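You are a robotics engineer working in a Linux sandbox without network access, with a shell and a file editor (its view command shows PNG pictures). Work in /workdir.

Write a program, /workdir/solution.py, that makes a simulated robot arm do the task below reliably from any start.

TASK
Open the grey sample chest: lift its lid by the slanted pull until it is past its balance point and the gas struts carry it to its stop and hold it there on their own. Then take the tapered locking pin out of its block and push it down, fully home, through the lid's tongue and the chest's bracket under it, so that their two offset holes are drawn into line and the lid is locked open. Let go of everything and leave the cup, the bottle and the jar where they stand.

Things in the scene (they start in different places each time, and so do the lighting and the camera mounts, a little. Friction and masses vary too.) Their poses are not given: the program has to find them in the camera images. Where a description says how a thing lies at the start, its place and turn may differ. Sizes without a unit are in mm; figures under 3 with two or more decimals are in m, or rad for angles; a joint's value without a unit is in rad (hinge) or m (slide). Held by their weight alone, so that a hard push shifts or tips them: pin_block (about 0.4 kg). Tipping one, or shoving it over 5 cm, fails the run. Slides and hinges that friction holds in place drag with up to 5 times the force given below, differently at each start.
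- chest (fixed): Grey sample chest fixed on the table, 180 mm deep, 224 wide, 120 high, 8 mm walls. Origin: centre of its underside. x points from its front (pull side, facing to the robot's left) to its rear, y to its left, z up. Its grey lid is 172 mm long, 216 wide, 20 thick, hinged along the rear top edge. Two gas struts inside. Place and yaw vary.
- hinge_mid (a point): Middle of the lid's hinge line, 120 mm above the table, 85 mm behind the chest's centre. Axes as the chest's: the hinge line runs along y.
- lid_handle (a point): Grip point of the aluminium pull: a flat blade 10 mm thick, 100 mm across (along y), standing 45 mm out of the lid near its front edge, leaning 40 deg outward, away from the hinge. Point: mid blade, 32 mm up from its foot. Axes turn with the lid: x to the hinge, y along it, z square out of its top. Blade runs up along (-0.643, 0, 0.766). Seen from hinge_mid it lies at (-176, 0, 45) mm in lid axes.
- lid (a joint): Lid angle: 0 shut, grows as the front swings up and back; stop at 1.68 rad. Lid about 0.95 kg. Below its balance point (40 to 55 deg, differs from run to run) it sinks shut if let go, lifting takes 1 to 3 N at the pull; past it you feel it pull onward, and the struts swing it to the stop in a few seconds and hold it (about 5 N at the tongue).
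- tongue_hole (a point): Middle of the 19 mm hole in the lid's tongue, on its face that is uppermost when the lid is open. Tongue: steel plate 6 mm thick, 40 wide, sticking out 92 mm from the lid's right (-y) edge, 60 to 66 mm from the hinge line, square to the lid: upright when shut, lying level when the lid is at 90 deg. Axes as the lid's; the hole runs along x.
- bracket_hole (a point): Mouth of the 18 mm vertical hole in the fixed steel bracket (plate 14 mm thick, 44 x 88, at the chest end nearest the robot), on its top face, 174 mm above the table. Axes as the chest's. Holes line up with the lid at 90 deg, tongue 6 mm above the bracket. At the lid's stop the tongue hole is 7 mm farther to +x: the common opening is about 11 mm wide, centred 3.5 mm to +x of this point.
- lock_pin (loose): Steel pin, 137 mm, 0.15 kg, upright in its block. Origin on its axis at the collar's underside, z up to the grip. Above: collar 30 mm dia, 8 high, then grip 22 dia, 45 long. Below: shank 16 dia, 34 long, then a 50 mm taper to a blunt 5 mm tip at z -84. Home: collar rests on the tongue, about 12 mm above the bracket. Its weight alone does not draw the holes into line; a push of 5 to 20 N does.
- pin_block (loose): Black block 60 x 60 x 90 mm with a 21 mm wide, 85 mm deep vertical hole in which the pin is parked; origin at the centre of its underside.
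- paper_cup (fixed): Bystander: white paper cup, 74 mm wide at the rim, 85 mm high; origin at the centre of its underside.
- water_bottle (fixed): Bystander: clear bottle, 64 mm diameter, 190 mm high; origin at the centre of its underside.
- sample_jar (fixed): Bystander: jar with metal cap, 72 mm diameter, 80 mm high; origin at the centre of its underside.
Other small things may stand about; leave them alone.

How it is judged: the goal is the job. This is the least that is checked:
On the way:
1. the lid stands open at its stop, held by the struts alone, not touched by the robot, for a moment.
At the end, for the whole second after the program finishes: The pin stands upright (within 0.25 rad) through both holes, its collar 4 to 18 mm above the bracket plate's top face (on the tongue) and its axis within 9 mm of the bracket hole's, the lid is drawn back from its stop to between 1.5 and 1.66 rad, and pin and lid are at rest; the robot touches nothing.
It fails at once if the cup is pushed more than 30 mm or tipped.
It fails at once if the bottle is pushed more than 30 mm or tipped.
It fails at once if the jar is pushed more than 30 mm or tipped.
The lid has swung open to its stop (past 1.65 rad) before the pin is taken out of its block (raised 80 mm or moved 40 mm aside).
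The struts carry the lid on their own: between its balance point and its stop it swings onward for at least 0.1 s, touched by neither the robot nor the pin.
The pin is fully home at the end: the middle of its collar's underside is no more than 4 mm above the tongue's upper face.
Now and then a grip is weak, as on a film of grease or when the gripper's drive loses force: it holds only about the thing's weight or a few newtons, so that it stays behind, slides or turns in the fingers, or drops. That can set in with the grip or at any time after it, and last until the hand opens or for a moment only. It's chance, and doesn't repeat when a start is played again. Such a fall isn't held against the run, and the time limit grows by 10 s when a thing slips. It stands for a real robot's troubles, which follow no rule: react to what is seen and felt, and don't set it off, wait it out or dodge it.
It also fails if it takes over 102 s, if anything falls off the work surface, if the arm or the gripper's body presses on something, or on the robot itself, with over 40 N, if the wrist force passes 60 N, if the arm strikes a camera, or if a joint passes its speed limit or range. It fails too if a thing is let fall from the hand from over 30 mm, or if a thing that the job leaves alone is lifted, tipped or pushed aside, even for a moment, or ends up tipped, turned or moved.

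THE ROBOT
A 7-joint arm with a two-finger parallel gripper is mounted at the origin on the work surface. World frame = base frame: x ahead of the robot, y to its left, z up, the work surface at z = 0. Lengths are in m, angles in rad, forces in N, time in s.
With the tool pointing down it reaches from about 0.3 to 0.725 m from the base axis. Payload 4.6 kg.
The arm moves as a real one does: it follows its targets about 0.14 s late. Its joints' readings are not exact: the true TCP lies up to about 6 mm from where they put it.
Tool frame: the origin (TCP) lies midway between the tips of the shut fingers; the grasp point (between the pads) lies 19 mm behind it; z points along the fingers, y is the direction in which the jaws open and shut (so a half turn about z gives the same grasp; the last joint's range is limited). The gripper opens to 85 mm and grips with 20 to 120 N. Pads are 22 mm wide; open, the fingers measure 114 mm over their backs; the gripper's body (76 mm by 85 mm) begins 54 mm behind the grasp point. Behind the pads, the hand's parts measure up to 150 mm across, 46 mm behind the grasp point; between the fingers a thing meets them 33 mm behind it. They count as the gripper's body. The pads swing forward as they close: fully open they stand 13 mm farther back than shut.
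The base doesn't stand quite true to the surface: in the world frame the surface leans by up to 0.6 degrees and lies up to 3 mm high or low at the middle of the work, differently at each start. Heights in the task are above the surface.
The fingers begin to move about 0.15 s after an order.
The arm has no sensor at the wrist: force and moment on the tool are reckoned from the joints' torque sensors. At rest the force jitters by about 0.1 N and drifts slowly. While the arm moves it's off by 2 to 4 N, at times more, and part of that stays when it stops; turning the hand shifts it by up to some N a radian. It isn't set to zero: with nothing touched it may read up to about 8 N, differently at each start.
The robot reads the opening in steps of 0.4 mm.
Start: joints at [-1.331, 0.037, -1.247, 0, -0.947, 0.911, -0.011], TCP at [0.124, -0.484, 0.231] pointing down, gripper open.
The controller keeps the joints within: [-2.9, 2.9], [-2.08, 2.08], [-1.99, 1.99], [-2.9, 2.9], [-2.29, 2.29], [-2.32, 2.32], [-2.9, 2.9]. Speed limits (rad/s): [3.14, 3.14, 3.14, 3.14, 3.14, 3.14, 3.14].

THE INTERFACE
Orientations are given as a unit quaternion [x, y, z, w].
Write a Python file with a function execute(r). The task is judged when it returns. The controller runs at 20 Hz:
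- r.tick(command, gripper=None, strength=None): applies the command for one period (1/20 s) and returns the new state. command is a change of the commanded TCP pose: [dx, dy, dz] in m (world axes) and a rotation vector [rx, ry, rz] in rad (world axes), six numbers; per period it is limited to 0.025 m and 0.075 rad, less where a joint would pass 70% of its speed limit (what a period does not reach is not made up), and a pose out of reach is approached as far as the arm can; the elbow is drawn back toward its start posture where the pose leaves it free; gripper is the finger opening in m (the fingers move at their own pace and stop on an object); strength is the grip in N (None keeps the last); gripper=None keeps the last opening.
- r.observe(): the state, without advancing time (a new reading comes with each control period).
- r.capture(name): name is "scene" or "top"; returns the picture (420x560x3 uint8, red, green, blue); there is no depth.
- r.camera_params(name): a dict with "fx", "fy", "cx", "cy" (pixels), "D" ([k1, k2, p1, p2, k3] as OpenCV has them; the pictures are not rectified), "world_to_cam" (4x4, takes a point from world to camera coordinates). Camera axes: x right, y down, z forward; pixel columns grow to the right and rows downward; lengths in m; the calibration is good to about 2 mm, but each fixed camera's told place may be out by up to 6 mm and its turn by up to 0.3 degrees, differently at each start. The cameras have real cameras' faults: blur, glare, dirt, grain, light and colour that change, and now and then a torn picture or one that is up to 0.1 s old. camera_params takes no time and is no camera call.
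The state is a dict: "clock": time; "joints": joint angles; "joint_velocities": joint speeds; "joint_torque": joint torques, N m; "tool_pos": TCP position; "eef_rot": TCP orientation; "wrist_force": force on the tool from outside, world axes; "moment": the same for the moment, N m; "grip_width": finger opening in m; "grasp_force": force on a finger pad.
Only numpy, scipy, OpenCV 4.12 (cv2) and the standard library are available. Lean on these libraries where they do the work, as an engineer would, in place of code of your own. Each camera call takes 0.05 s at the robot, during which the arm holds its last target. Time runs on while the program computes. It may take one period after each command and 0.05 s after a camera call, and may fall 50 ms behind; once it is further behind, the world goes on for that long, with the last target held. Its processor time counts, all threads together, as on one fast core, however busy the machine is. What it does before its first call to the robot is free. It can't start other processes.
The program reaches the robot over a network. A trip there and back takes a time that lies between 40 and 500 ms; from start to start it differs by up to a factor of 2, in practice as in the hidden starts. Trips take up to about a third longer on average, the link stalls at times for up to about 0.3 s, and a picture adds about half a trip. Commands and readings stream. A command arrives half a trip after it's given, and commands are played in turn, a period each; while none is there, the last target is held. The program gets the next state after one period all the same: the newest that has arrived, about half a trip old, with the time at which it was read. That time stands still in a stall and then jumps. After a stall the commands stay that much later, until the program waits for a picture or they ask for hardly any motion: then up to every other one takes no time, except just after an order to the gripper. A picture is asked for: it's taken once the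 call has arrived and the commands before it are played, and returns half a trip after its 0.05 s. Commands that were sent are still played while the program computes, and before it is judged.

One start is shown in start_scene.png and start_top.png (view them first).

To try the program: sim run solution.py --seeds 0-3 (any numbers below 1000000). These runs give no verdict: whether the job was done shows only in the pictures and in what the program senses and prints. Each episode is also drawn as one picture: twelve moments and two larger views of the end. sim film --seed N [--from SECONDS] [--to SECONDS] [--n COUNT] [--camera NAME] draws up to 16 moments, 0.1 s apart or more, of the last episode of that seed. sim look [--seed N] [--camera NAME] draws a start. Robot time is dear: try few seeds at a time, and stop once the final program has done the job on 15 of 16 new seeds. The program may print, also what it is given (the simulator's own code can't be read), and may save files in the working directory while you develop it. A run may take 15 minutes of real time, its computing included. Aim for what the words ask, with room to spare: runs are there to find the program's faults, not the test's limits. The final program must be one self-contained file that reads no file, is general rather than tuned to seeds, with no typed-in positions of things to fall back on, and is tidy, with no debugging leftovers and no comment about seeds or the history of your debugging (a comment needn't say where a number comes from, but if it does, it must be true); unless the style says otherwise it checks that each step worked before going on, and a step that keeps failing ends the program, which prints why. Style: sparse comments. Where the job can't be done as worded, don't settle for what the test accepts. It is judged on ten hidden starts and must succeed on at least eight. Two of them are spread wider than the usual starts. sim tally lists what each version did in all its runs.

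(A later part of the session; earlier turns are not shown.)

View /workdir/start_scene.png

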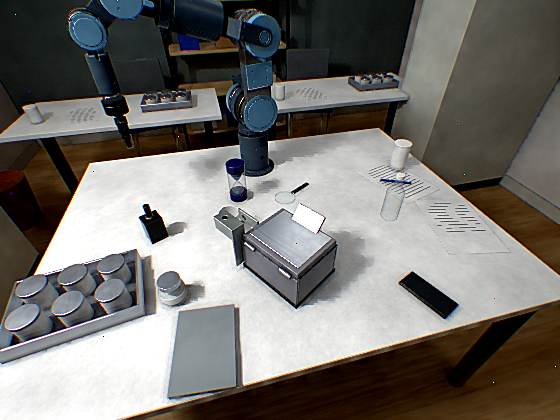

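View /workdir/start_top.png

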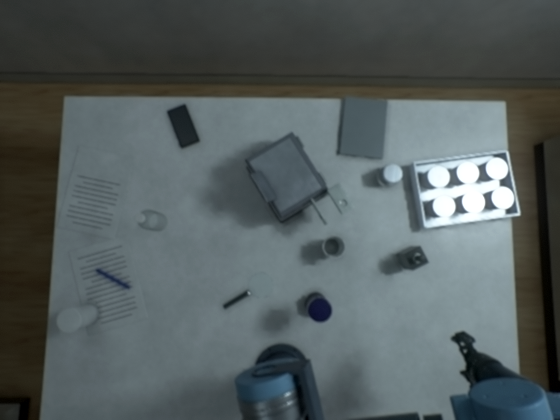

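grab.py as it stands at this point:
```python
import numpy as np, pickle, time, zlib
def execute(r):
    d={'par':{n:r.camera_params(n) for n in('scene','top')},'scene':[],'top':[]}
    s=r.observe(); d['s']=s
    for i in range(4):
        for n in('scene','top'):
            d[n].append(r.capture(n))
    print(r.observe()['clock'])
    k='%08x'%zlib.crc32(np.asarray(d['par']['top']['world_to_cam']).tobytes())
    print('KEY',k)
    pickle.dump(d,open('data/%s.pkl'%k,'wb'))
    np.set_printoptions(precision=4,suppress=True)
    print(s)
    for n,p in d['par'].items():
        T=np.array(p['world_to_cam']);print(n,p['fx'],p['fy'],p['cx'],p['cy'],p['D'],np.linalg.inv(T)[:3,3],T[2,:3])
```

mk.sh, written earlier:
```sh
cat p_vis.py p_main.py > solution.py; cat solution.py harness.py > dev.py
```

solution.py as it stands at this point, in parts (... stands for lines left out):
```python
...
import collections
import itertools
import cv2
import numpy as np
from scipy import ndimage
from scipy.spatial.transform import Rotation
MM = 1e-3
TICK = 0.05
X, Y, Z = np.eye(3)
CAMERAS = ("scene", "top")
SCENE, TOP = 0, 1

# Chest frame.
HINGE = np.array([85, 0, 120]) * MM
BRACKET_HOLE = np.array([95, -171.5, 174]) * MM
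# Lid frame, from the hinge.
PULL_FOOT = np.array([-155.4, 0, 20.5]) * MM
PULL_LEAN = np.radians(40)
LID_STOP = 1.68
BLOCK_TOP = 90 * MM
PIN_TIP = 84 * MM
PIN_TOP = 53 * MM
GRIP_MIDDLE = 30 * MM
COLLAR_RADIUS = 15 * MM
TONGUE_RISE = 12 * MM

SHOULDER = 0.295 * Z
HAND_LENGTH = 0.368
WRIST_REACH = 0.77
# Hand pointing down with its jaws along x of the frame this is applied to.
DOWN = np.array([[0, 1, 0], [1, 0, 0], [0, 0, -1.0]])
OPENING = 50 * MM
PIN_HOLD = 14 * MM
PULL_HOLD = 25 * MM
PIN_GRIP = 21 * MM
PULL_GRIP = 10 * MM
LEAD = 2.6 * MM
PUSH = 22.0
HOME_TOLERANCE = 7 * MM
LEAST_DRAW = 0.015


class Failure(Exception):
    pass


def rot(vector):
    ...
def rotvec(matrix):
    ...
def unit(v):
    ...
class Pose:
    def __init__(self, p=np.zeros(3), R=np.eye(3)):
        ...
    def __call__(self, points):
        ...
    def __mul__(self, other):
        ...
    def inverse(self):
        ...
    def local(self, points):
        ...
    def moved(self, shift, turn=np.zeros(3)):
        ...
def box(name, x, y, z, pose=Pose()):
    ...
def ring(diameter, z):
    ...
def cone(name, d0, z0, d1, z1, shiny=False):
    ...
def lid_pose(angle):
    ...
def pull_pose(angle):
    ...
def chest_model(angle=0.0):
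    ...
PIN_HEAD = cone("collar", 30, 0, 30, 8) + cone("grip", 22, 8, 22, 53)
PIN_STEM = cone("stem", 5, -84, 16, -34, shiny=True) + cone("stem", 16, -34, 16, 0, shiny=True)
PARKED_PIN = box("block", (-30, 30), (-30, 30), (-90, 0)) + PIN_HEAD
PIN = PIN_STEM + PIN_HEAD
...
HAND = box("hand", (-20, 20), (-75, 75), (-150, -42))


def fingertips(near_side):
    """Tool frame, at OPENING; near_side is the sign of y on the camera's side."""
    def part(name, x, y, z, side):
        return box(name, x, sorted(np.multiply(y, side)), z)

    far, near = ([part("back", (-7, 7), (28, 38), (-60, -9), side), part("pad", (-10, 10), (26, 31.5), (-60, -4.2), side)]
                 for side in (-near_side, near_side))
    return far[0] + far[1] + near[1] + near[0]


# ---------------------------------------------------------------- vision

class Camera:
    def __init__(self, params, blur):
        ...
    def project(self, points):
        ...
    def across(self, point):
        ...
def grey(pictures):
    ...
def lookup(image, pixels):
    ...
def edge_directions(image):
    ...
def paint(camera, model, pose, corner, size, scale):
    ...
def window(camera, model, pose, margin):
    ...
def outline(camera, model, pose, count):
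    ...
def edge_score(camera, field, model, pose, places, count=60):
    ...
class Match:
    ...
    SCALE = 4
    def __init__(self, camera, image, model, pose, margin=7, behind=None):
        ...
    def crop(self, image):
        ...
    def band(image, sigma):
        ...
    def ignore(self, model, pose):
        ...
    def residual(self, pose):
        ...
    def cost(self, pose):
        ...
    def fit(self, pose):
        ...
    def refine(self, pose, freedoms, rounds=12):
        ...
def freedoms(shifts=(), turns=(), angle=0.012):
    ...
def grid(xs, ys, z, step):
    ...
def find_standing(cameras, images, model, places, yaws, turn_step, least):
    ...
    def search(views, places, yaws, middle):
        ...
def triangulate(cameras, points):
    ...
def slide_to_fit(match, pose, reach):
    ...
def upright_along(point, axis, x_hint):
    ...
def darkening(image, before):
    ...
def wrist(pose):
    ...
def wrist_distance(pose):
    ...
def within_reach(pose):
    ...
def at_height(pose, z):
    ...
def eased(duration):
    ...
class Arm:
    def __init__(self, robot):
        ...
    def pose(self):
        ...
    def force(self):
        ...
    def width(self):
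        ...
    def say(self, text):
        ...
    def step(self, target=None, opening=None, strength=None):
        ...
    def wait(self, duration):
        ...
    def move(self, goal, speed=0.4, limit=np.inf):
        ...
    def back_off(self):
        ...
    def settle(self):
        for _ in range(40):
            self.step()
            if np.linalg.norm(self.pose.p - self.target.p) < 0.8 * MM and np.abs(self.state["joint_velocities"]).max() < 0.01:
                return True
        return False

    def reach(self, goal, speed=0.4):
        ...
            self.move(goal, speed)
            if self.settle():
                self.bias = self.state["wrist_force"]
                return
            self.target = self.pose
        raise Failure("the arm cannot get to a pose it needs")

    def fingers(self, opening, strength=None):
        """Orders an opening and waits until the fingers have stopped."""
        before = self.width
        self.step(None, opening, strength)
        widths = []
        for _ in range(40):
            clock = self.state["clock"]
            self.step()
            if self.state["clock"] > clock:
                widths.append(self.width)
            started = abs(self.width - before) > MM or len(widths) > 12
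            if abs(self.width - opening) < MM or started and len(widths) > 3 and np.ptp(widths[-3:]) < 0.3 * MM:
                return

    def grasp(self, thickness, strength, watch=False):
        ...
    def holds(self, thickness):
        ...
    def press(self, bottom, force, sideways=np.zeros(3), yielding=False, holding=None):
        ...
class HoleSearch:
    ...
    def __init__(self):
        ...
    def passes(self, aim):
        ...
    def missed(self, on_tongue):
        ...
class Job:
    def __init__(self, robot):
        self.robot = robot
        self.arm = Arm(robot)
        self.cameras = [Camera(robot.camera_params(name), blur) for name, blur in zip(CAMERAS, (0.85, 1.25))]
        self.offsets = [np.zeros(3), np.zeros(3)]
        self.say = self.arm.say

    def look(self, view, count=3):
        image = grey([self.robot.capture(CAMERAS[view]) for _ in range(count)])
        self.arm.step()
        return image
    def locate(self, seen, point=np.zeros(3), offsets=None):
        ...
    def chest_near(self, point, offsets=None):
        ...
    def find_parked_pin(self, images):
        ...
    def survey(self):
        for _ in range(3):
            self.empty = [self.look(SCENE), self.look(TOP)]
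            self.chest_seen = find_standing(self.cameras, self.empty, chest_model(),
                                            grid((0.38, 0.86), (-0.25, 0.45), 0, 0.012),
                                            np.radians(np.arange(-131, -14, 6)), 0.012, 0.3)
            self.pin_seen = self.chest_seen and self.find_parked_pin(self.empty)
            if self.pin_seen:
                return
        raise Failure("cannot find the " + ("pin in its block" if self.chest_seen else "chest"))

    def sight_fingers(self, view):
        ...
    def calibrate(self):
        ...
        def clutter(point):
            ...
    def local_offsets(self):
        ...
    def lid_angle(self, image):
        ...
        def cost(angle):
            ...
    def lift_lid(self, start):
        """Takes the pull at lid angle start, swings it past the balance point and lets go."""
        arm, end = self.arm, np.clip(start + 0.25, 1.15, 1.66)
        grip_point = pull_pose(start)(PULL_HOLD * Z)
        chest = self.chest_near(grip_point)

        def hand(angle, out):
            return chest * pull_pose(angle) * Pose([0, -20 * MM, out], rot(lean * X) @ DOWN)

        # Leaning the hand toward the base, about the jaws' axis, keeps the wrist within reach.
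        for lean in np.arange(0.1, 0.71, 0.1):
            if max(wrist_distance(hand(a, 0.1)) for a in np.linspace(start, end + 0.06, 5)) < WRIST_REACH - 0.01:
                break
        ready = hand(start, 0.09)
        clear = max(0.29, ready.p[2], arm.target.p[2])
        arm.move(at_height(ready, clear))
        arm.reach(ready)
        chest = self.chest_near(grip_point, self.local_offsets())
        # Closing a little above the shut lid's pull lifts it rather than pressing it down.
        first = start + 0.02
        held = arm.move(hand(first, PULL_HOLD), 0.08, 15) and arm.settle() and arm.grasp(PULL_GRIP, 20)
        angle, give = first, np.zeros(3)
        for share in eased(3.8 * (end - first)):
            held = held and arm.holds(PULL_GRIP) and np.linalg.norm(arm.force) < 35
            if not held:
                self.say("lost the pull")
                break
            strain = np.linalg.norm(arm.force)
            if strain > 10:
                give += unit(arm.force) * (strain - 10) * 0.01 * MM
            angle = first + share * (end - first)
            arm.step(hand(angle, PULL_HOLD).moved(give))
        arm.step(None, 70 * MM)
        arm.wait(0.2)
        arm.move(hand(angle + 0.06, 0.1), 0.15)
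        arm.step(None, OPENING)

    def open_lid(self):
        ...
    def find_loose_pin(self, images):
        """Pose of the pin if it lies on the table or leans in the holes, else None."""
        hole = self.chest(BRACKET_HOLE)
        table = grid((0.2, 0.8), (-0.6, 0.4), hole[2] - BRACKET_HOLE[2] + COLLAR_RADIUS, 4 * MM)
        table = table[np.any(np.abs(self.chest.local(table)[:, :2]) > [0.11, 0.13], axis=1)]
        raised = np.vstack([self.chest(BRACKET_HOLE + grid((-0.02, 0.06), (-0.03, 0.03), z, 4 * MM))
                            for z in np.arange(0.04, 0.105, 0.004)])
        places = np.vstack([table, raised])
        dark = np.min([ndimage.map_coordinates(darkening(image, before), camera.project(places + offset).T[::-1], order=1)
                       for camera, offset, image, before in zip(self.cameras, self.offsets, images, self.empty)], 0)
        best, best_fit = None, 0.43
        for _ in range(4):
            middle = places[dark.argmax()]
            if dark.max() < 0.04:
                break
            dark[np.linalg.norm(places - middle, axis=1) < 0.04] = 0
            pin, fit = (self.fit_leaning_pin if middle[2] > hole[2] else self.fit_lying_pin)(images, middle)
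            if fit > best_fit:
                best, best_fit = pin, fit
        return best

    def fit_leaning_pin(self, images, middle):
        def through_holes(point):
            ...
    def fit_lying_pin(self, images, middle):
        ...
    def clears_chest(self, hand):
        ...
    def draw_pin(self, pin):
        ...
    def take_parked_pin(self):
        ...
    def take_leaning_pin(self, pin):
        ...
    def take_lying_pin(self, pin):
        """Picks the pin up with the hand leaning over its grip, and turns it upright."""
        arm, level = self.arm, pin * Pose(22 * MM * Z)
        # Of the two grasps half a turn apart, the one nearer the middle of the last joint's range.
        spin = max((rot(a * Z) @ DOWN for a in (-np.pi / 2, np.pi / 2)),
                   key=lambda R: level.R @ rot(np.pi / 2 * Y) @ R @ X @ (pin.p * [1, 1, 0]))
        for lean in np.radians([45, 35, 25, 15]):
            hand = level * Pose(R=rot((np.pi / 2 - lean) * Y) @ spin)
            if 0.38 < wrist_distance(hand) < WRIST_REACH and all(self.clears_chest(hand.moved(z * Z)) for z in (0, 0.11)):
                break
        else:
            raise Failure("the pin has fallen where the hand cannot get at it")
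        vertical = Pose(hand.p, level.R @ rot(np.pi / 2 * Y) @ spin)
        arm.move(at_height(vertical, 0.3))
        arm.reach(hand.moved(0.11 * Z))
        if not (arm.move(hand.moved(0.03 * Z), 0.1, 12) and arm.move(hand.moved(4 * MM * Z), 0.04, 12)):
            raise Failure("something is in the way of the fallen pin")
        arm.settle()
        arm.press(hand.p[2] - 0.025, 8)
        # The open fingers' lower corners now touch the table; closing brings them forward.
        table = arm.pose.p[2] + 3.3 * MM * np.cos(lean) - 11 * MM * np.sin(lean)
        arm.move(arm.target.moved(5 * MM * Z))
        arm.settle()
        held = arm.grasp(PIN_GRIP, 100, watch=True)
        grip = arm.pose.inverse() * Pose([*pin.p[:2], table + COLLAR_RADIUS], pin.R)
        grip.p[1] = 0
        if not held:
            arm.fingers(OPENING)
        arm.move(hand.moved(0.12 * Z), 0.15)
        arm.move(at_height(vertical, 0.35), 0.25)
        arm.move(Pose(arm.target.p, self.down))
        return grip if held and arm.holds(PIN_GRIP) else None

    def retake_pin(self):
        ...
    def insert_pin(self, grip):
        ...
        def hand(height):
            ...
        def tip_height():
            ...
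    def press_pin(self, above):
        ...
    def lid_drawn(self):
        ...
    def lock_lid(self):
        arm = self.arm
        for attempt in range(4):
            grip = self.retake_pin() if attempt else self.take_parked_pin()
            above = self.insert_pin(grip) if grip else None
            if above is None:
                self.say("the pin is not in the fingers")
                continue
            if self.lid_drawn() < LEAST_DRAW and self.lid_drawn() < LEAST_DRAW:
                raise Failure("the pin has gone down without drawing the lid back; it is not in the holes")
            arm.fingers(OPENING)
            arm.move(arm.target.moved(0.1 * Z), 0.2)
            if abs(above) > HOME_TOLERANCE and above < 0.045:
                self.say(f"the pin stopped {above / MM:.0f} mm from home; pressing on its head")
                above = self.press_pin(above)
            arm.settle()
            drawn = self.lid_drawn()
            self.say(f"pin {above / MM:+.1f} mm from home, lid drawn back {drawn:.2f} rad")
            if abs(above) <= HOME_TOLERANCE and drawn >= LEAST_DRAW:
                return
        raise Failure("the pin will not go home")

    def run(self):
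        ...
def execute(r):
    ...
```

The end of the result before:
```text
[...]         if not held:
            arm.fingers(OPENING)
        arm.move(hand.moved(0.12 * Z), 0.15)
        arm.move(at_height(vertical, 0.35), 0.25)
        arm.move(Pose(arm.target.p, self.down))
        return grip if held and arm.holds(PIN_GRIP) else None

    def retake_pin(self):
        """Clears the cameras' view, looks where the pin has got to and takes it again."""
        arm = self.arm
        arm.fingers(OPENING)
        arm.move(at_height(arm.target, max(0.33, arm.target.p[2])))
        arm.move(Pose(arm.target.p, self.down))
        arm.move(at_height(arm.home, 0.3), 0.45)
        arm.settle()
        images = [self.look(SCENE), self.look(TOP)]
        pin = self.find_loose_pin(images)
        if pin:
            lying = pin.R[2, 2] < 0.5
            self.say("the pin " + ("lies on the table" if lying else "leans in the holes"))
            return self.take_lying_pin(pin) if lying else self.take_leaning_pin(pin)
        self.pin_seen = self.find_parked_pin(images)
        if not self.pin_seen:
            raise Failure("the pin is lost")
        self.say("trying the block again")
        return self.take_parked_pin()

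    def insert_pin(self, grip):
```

```bash
cd /workdir; python3 - <<'E'
s=open('solution.py').read()
def rep(a,b):
    global s
    assert a in s,a
    s=s.replace(a,b)
rep("held = held and arm.holds(PULL_GRIP) and","held = held and arm.width > PULL_GRIP / 2 and")
rep("def fingers(self, opening, strength=None):","def fingers(self, opening):")
rep('''        before = self.width
        self.step(None, opening, strength)''','''        before = self.width
        self.step(None, opening)''')
rep("dark.max() < 0.04","dark.max() < 0.1")
rep('''    far, near = ([part("back", (-7, 7), (28, 38), (-60, -9), side), part("pad", (-10, 10), (26, 31.5), (-60, -4.2), side)]
                 for side in (-near_side, near_side))
    return far[0] + far[1] + near[1] + near[0]
''','''    back, pad = ("back", (-7, 7), (28, 38), (-60, -9)), ("pad", (-10, 10), (26, 31.5), (-60, -4.2))
    return part(*back, -near_side) + part(*pad, -near_side) + part(*pad, near_side) + part(*back, near_side)
''')
rep('''            if np.linalg.norm(self.pose.p - self.target.p) < 0.8 * MM and np.abs(self.state["joint_velocities"]).max() < 0.01:
''','''            still = np.abs(self.state["joint_velocities"]).max() < 0.01
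            if still and np.linalg.norm(self.pose.p - self.target.p) < 0.8 * MM:
''')
rep('''        dark = np.min([ndimage.map_coordinates(darkening(image, before), camera.project(places + offset).T[::-1], order=1)
                       for camera, offset, image, before in zip(self.cameras, self.offsets, images, self.empty)], 0)
''','''        pixels = [camera.project(places + offset).T[::-1] for camera, offset in zip(self.cameras, self.offsets)]
        dark = np.min([ndimage.map_coordinates(darkening(image, before), at, order=1)
                       for image, before, at in zip(images, self.empty, pixels)], 0)
''')
rep('''            if 0.38 < wrist_distance(hand) < WRIST_REACH and all(self.clears_chest(hand.moved(z * Z)) for z in (0, 0.11)):
''','''            clear = self.clears_chest(hand) and self.clears_chest(hand.moved(0.11 * Z))
            if clear and 0.38 < wrist_distance(hand) < WRIST_REACH:
''')
rep("LID_STOP = 1.68\n","LID_STOP = 1.68\n\n")
rep("PIN_TIP = 84 * MM\n","# Along the pin, from the collar's underside.\nPIN_TIP = 84 * MM\n")
rep("BLOCK_TOP = 90 * MM\n","")
rep("COLLAR_RADIUS = 15 * MM\n","\nCOLLAR_RADIUS = 15 * MM\nBLOCK_TOP = 90 * MM\n")
rep("TONGUE_RISE = 12 * MM\n","TONGUE_RISE = 12 * MM  # open tongue's upper face above the bracket's\n")
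rep("PIN_HOLD = 14 * MM\n","PIN_HOLD = 14 * MM  # TCP above the collar's underside\n")
rep("PULL_HOLD = 25 * MM\n","PULL_HOLD = 25 * MM  # TCP from the blade's foot\n")
rep("PIN_GRIP = 21 * MM\n","PIN_GRIP = 21 * MM  # opening read while gripping\n")
rep("LEAST_DRAW = 0.015\n","LEAST_DRAW = 0.015  # rad by which a pin in both holes draws the lid off its stop\n")
rep('''        self.offsets = [np.zeros(3), np.zeros(3)]
        self.say = self.arm.say
''','''        self.say = self.arm.say
        # Per camera: where it sees a point, less where the arm's readings put it.
        self.offsets = [np.zeros(3), np.zeros(3)]
        self.empty = self.chest_seen = self.pin_seen = None
        self.chest = self.down = self.stop_angle = None
''')
s=s.replace("self.empty","self.first_images")
rep('''            if self.lid_drawn() < LEAST_DRAW and self.lid_drawn() < LEAST_DRAW:
''','''            if not any(self.lid_drawn() >= LEAST_DRAW for _ in range(2)):
''')
open('solution.py','w').write(s)
E
rm mk.sh; awk 'length>120' solution.py; sed -n '/def insert_pin/,$p' solution.py; sim run solution.py --seeds 100-107
```

```text
    def insert_pin(self, grip):
        """Carries the pin over and pushes it in; returns how far above home it ended, or None if it was lost."""
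        arm, chest, search = self.arm, self.chest, HoleSearch()
        hole = chest(BRACKET_HOLE)

        def hand(height):
            """The hand that holds the pin's tip at this height over the bracket."""
            return Pose(hole + chest.R @ search.aim * MM + (height + PIN_TIP) * Z, chest.R) * grip.inverse()

        def tip_height():
            return (arm.pose * grip).p[2] - PIN_TIP - hole[2]

        hover = hand(0.065)
        arm.move(at_height(arm.target, max(hover.p[2], arm.target.p[2])), 0.2)
        arm.move(hover.moved(chest.R @ [0.03, -0.03, 0]), 0.3)
        if not arm.holds(PIN_GRIP):
            return None
        arm.move(hover, 0.15)
        # The guarded descent starts high enough for a pin that has slid down in the fingers.
        clear = TONGUE_RISE + 0.022
        for _ in range(7):
            arm.reach(hand(clear), 0.06)
            if arm.press(hand(-0.012).p[2], 10, holding=PIN_GRIP):
                break
            if not arm.holds(PIN_GRIP):
                return None
            self.say(f"the pin's tip stopped {tip_height() / MM:.0f} mm above the bracket")
            search.missed(tip_height() > TONGUE_RISE / 2)
            clear = max(TONGUE_RISE, tip_height()) + 0.005
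            arm.move(Pose([*arm.target.p[:2], hand(clear).p[2]], arm.target.R), 0.06)
        else:
            raise Failure("the pin does not find the holes")
        # The taper draws the tongue over, and the pin with it toward the bracket hole's middle.
        if arm.press(hand(-0.04).p[2], PUSH, chest.R @ (-2.5 * MM * X), True, PIN_GRIP):
            arm.press(hand(TONGUE_RISE - PIN_TIP - 0.016).p[2], PUSH, yielding=True, holding=PIN_GRIP)
        return tip_height() + PIN_TIP - TONGUE_RISE if arm.holds(PIN_GRIP) else None

    def press_pin(self, above):
        """Pushes on the pin's head with shut fingers; returns how far above home it stopped."""
        arm = self.arm
        head = self.chest(BRACKET_HOLE + [4 * MM, 0, TONGUE_RISE + PIN_TOP])
        arm.step(None, 0.0)
        arm.reach(Pose(head + (max(above, 0) + 0.05) * Z, self.down))
        arm.fingers(0.0)
        arm.reach(Pose(head + (max(above, 0) + 0.016) * Z, self.down), 0.08)
        arm.press(head[2] - 0.016, PUSH)
        above = arm.pose.p[2] - head[2]
        arm.move(arm.target.moved(0.09 * Z), 0.15)
        return above

    def lid_drawn(self):
        return self.stop_angle - self.lid_angle(self.look(SCENE))

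    def lock_lid(self):
        arm = self.arm
        for attempt in range(4):
            grip = self.retake_pin() if attempt else self.take_parked_pin()
            above = self.insert_pin(grip) if grip else None
            if above is None:
                self.say("the pin is not in the fingers")
                continue
            if not any(self.lid_drawn() >= LEAST_DRAW for _ in range(2)):
                raise Failure("the pin has gone down without drawing the lid back; it is not in the holes")
            arm.fingers(OPENING)
            arm.move(arm.target.moved(0.1 * Z), 0.2)
            if abs(above) > HOME_TOLERANCE and above < 0.045:
                self.say(f"the pin stopped {above / MM:.0f} mm from home; pressing on its head")
                above = self.press_pin(above)
            arm.settle()
            drawn = self.lid_drawn()
            self.say(f"pin {above / MM:+.1f} mm from home, lid drawn back {drawn:.2f} rad")
            if abs(above) <= HOME_TOLERANCE and drawn >= LEAST_DRAW:
                return
        raise Failure("the pin will not go home")

    def run(self):
        self.survey()
        self.calibrate()
        self.open_lid()
        self.lock_lid()
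        self.say("the lid is locked open")


def execute(r):
    cv2.setNumThreads(1)
    try:
        Job(r).run()
    except Failure as failure:
        print("Stopped:", failure)
seed 100: ran (64.13 s, 1.67 s of it while the program computed)
  peaks (forces smoothed over 0.04 s; joint_speed as a share of its limit): {'wrist_N': 31.11, 'joint_speed': 0.51}
  printed:
     25.1 s  lid at rest at 1.68 rad
     62.6 s  pin +2.5 mm from home, lid drawn back 0.04 rad
     62.6 s  the lid is locked open
seed 101: ran (58.74 s, 1.98 s of it while the program computed)
  peaks (forces smoothed over 0.04 s; joint_speed as a share of its limit): {'wrist_N': 28.15, 'joint_speed': 0.51}
  printed:
     23.7 s  lid at rest at 1.67 rad
     57.2 s  pin -2.0 mm from home, lid drawn back 0.04 rad
     57.2 s  the lid is locked open
seed 102: ran (42.64 s, 1.98 s of it while the program computed)
  peaks (forces smoothed over 0.04 s; joint_speed as a share of its limit): {'wrist_N': 15.89, 'joint_speed': 0.51}
  printed:
     26.1 s  lid at rest at 1.70 rad
     33.1 s  the grip has weakened; squeezing harder
     34.8 s  the pin is not in the fingers
     41.1 s  the pin lies on the table
    Stopped: the pin has fallen where the hand cannot get at it
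seed 103: ran (66.24 s, 1.61 s of it while the program computed)
  peaks (forces smoothed over 0.04 s; joint_speed as a share of its limit): {'wrist_N': 31.49, 'joint_speed': 0.62}
  printed:
     28.3 s  lid at rest at 1.67 rad
     41.0 s  the grip has weakened; squeezing harder
     57.3 s  the pin stopped 8 mm from home; pressing on its head
     64.7 s  pin +1.7 mm from home, lid drawn back 0.04 rad
     64.7 s  the lid is locked open
seed 104: ran (66.27 s, 2.04 s of it while the program computed)
  peaks (forces smoothed over 0.04 s; joint_speed as a share of its limit): {'wrist_N': 35.82, 'joint_speed': 0.48}
  printed:
     26.5 s  lid at rest at 1.69 rad
     64.7 s  pin -1.8 mm from home, lid drawn back 0.05 rad
     64.7 s  the lid is locked open
seed 105: ran (8.93 s, 3.1 s of it while the program computed)
  peaks (forces smoothed over 0.04 s; joint_speed as a share of its limit): {'wrist_N': 0.05, 'joint_speed': 0.0}
  printed:
    Stopped: cannot find the pin in its block
seed 106: ran (58.16 s, 1.45 s of it while the program computed)
  peaks (forces smoothed over 0.04 s; joint_speed as a share of its limit): {'wrist_N': 26.29, 'joint_speed': 0.53}
  printed:
     22.9 s  lid at rest at 1.68 rad
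     56.6 s  pin -0.6 mm from home, lid drawn back 0.04 rad
     56.6 s  the lid is locked open
seed 107: ran (71.99 s, 1.71 s of it while the program computed)
  peaks (forces smoothed over 0.04 s; joint_speed as a share of its limit): {'wrist_N': 27.3, 'joint_speed': 0.52}
  printed:
     24.3 s  lid at rest at 1.67 rad
     70.4 s  pin -0.1 mm from home, lid drawn back 0.04 rad
     70.4 s  the lid is locked open
seed 100 drawn, picture: /workdir/pics/film_40_100.png
seed 101 drawn, picture: /workdir/pics/film_40_101.png
seed 102 drawn, picture: /workdir/pics/film_40_102.png
seed 103 drawn, picture: /workdir/pics/film_40_103.png
seed 104 drawn, picture: /workdir/pics/film_40_104.png
seed 105 drawn, picture: /workdir/pics/film_40_105.png
seed 106 drawn, picture: /workdir/pics/film_40_106.png
seed 107 drawn, picture: /workdir/pics/film_40_107.png
8 run
```

View /workdir/pics/film_40_102.png

View /workdir/pics/film_40_105.png

```bash
cd /workdir; sim film --seed 102 --from 31.5 --to 36 --n 12; sim run grab.py --seeds 105 | grep KEY
```

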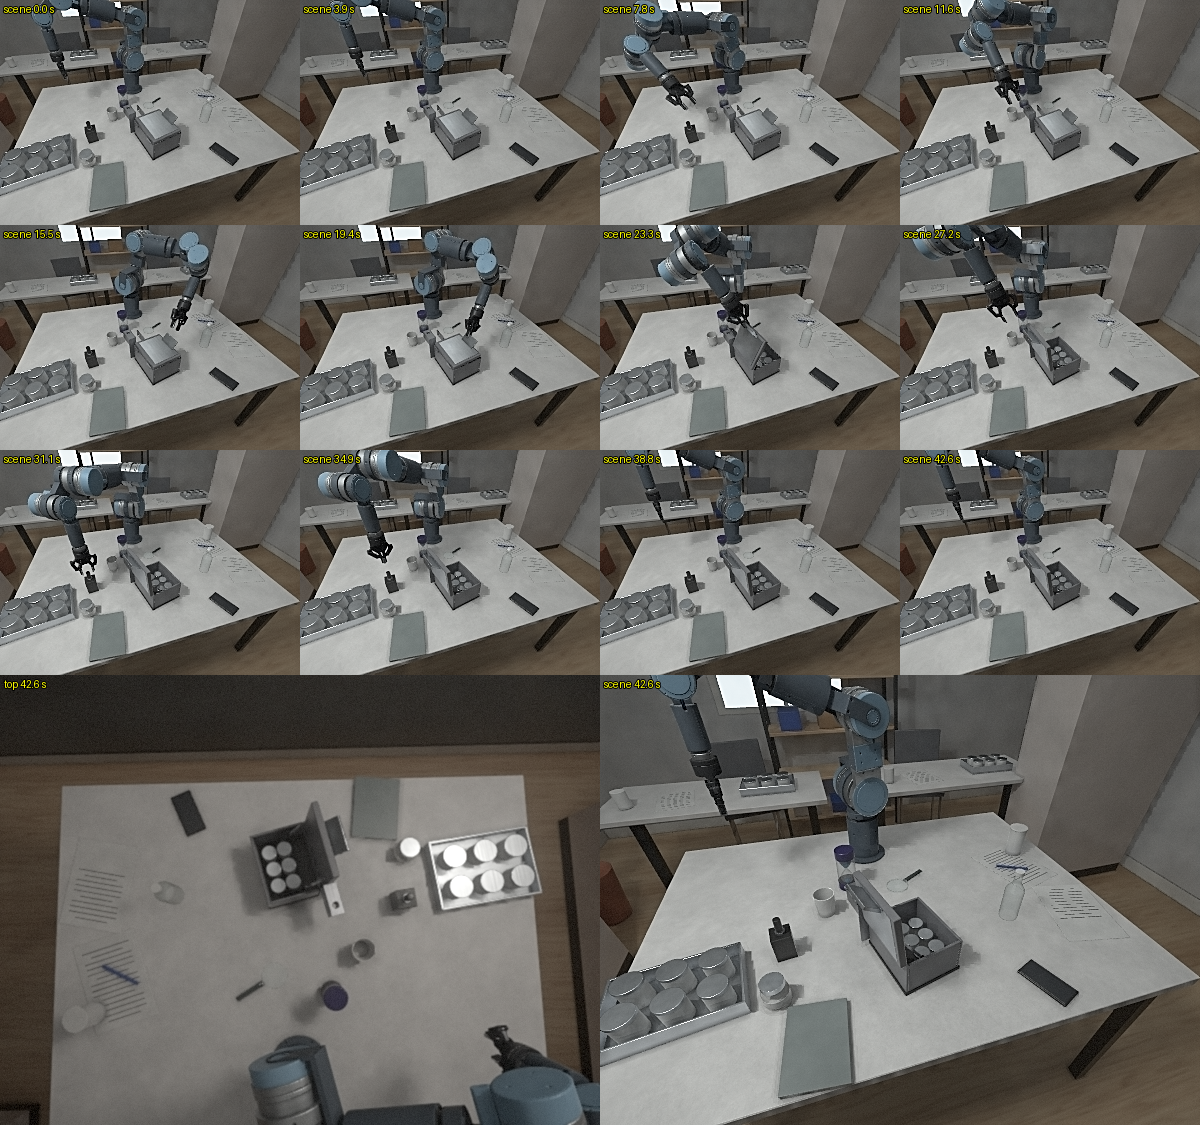

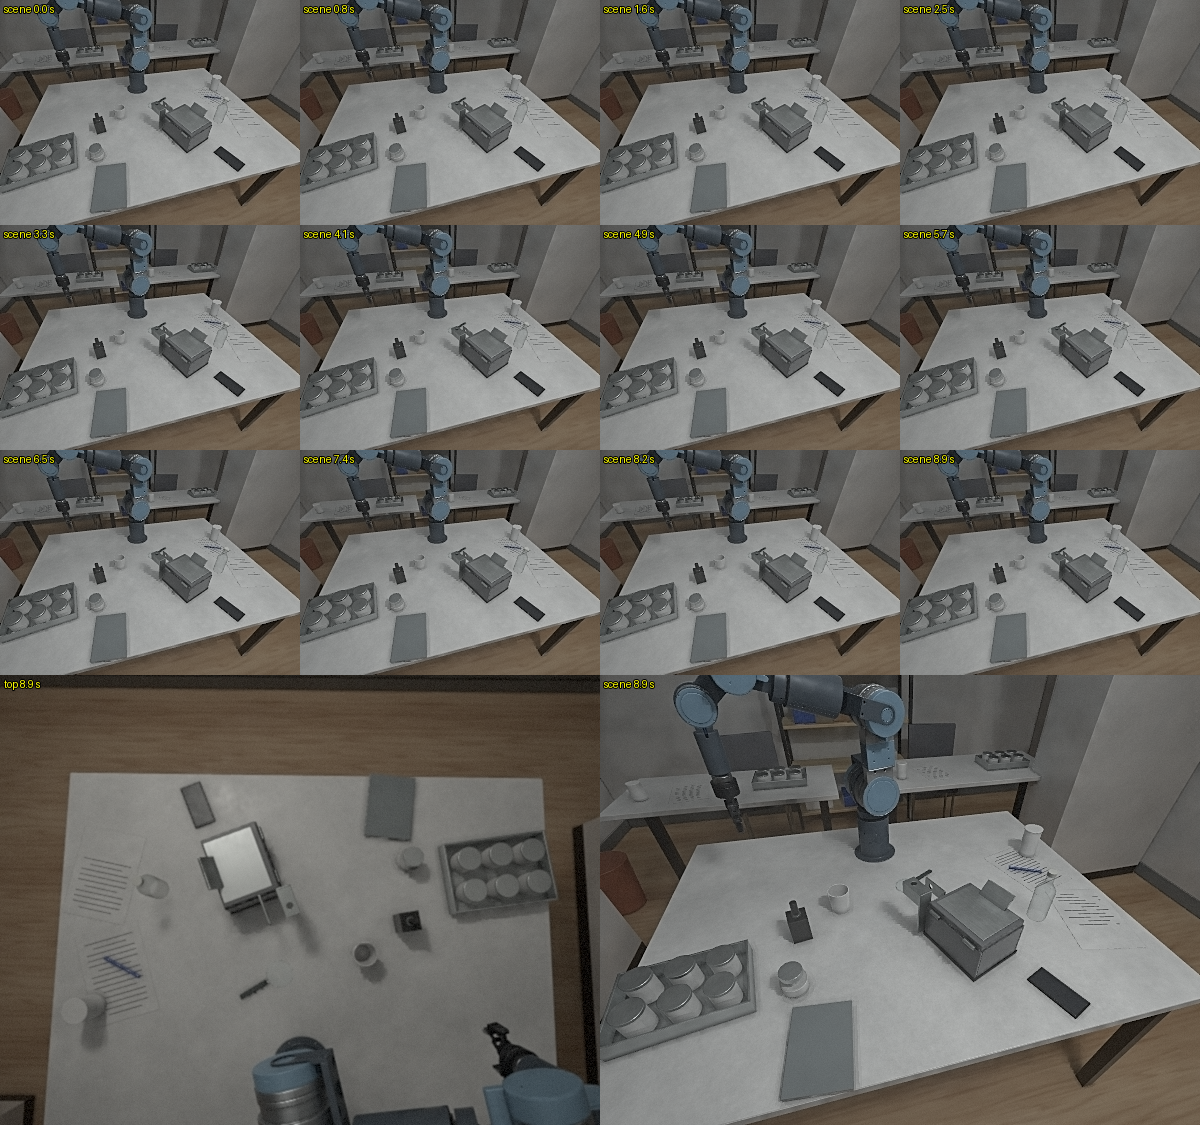

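```text
picture: /workdir/pics/part_3_102.png
    KEY 25920300
```

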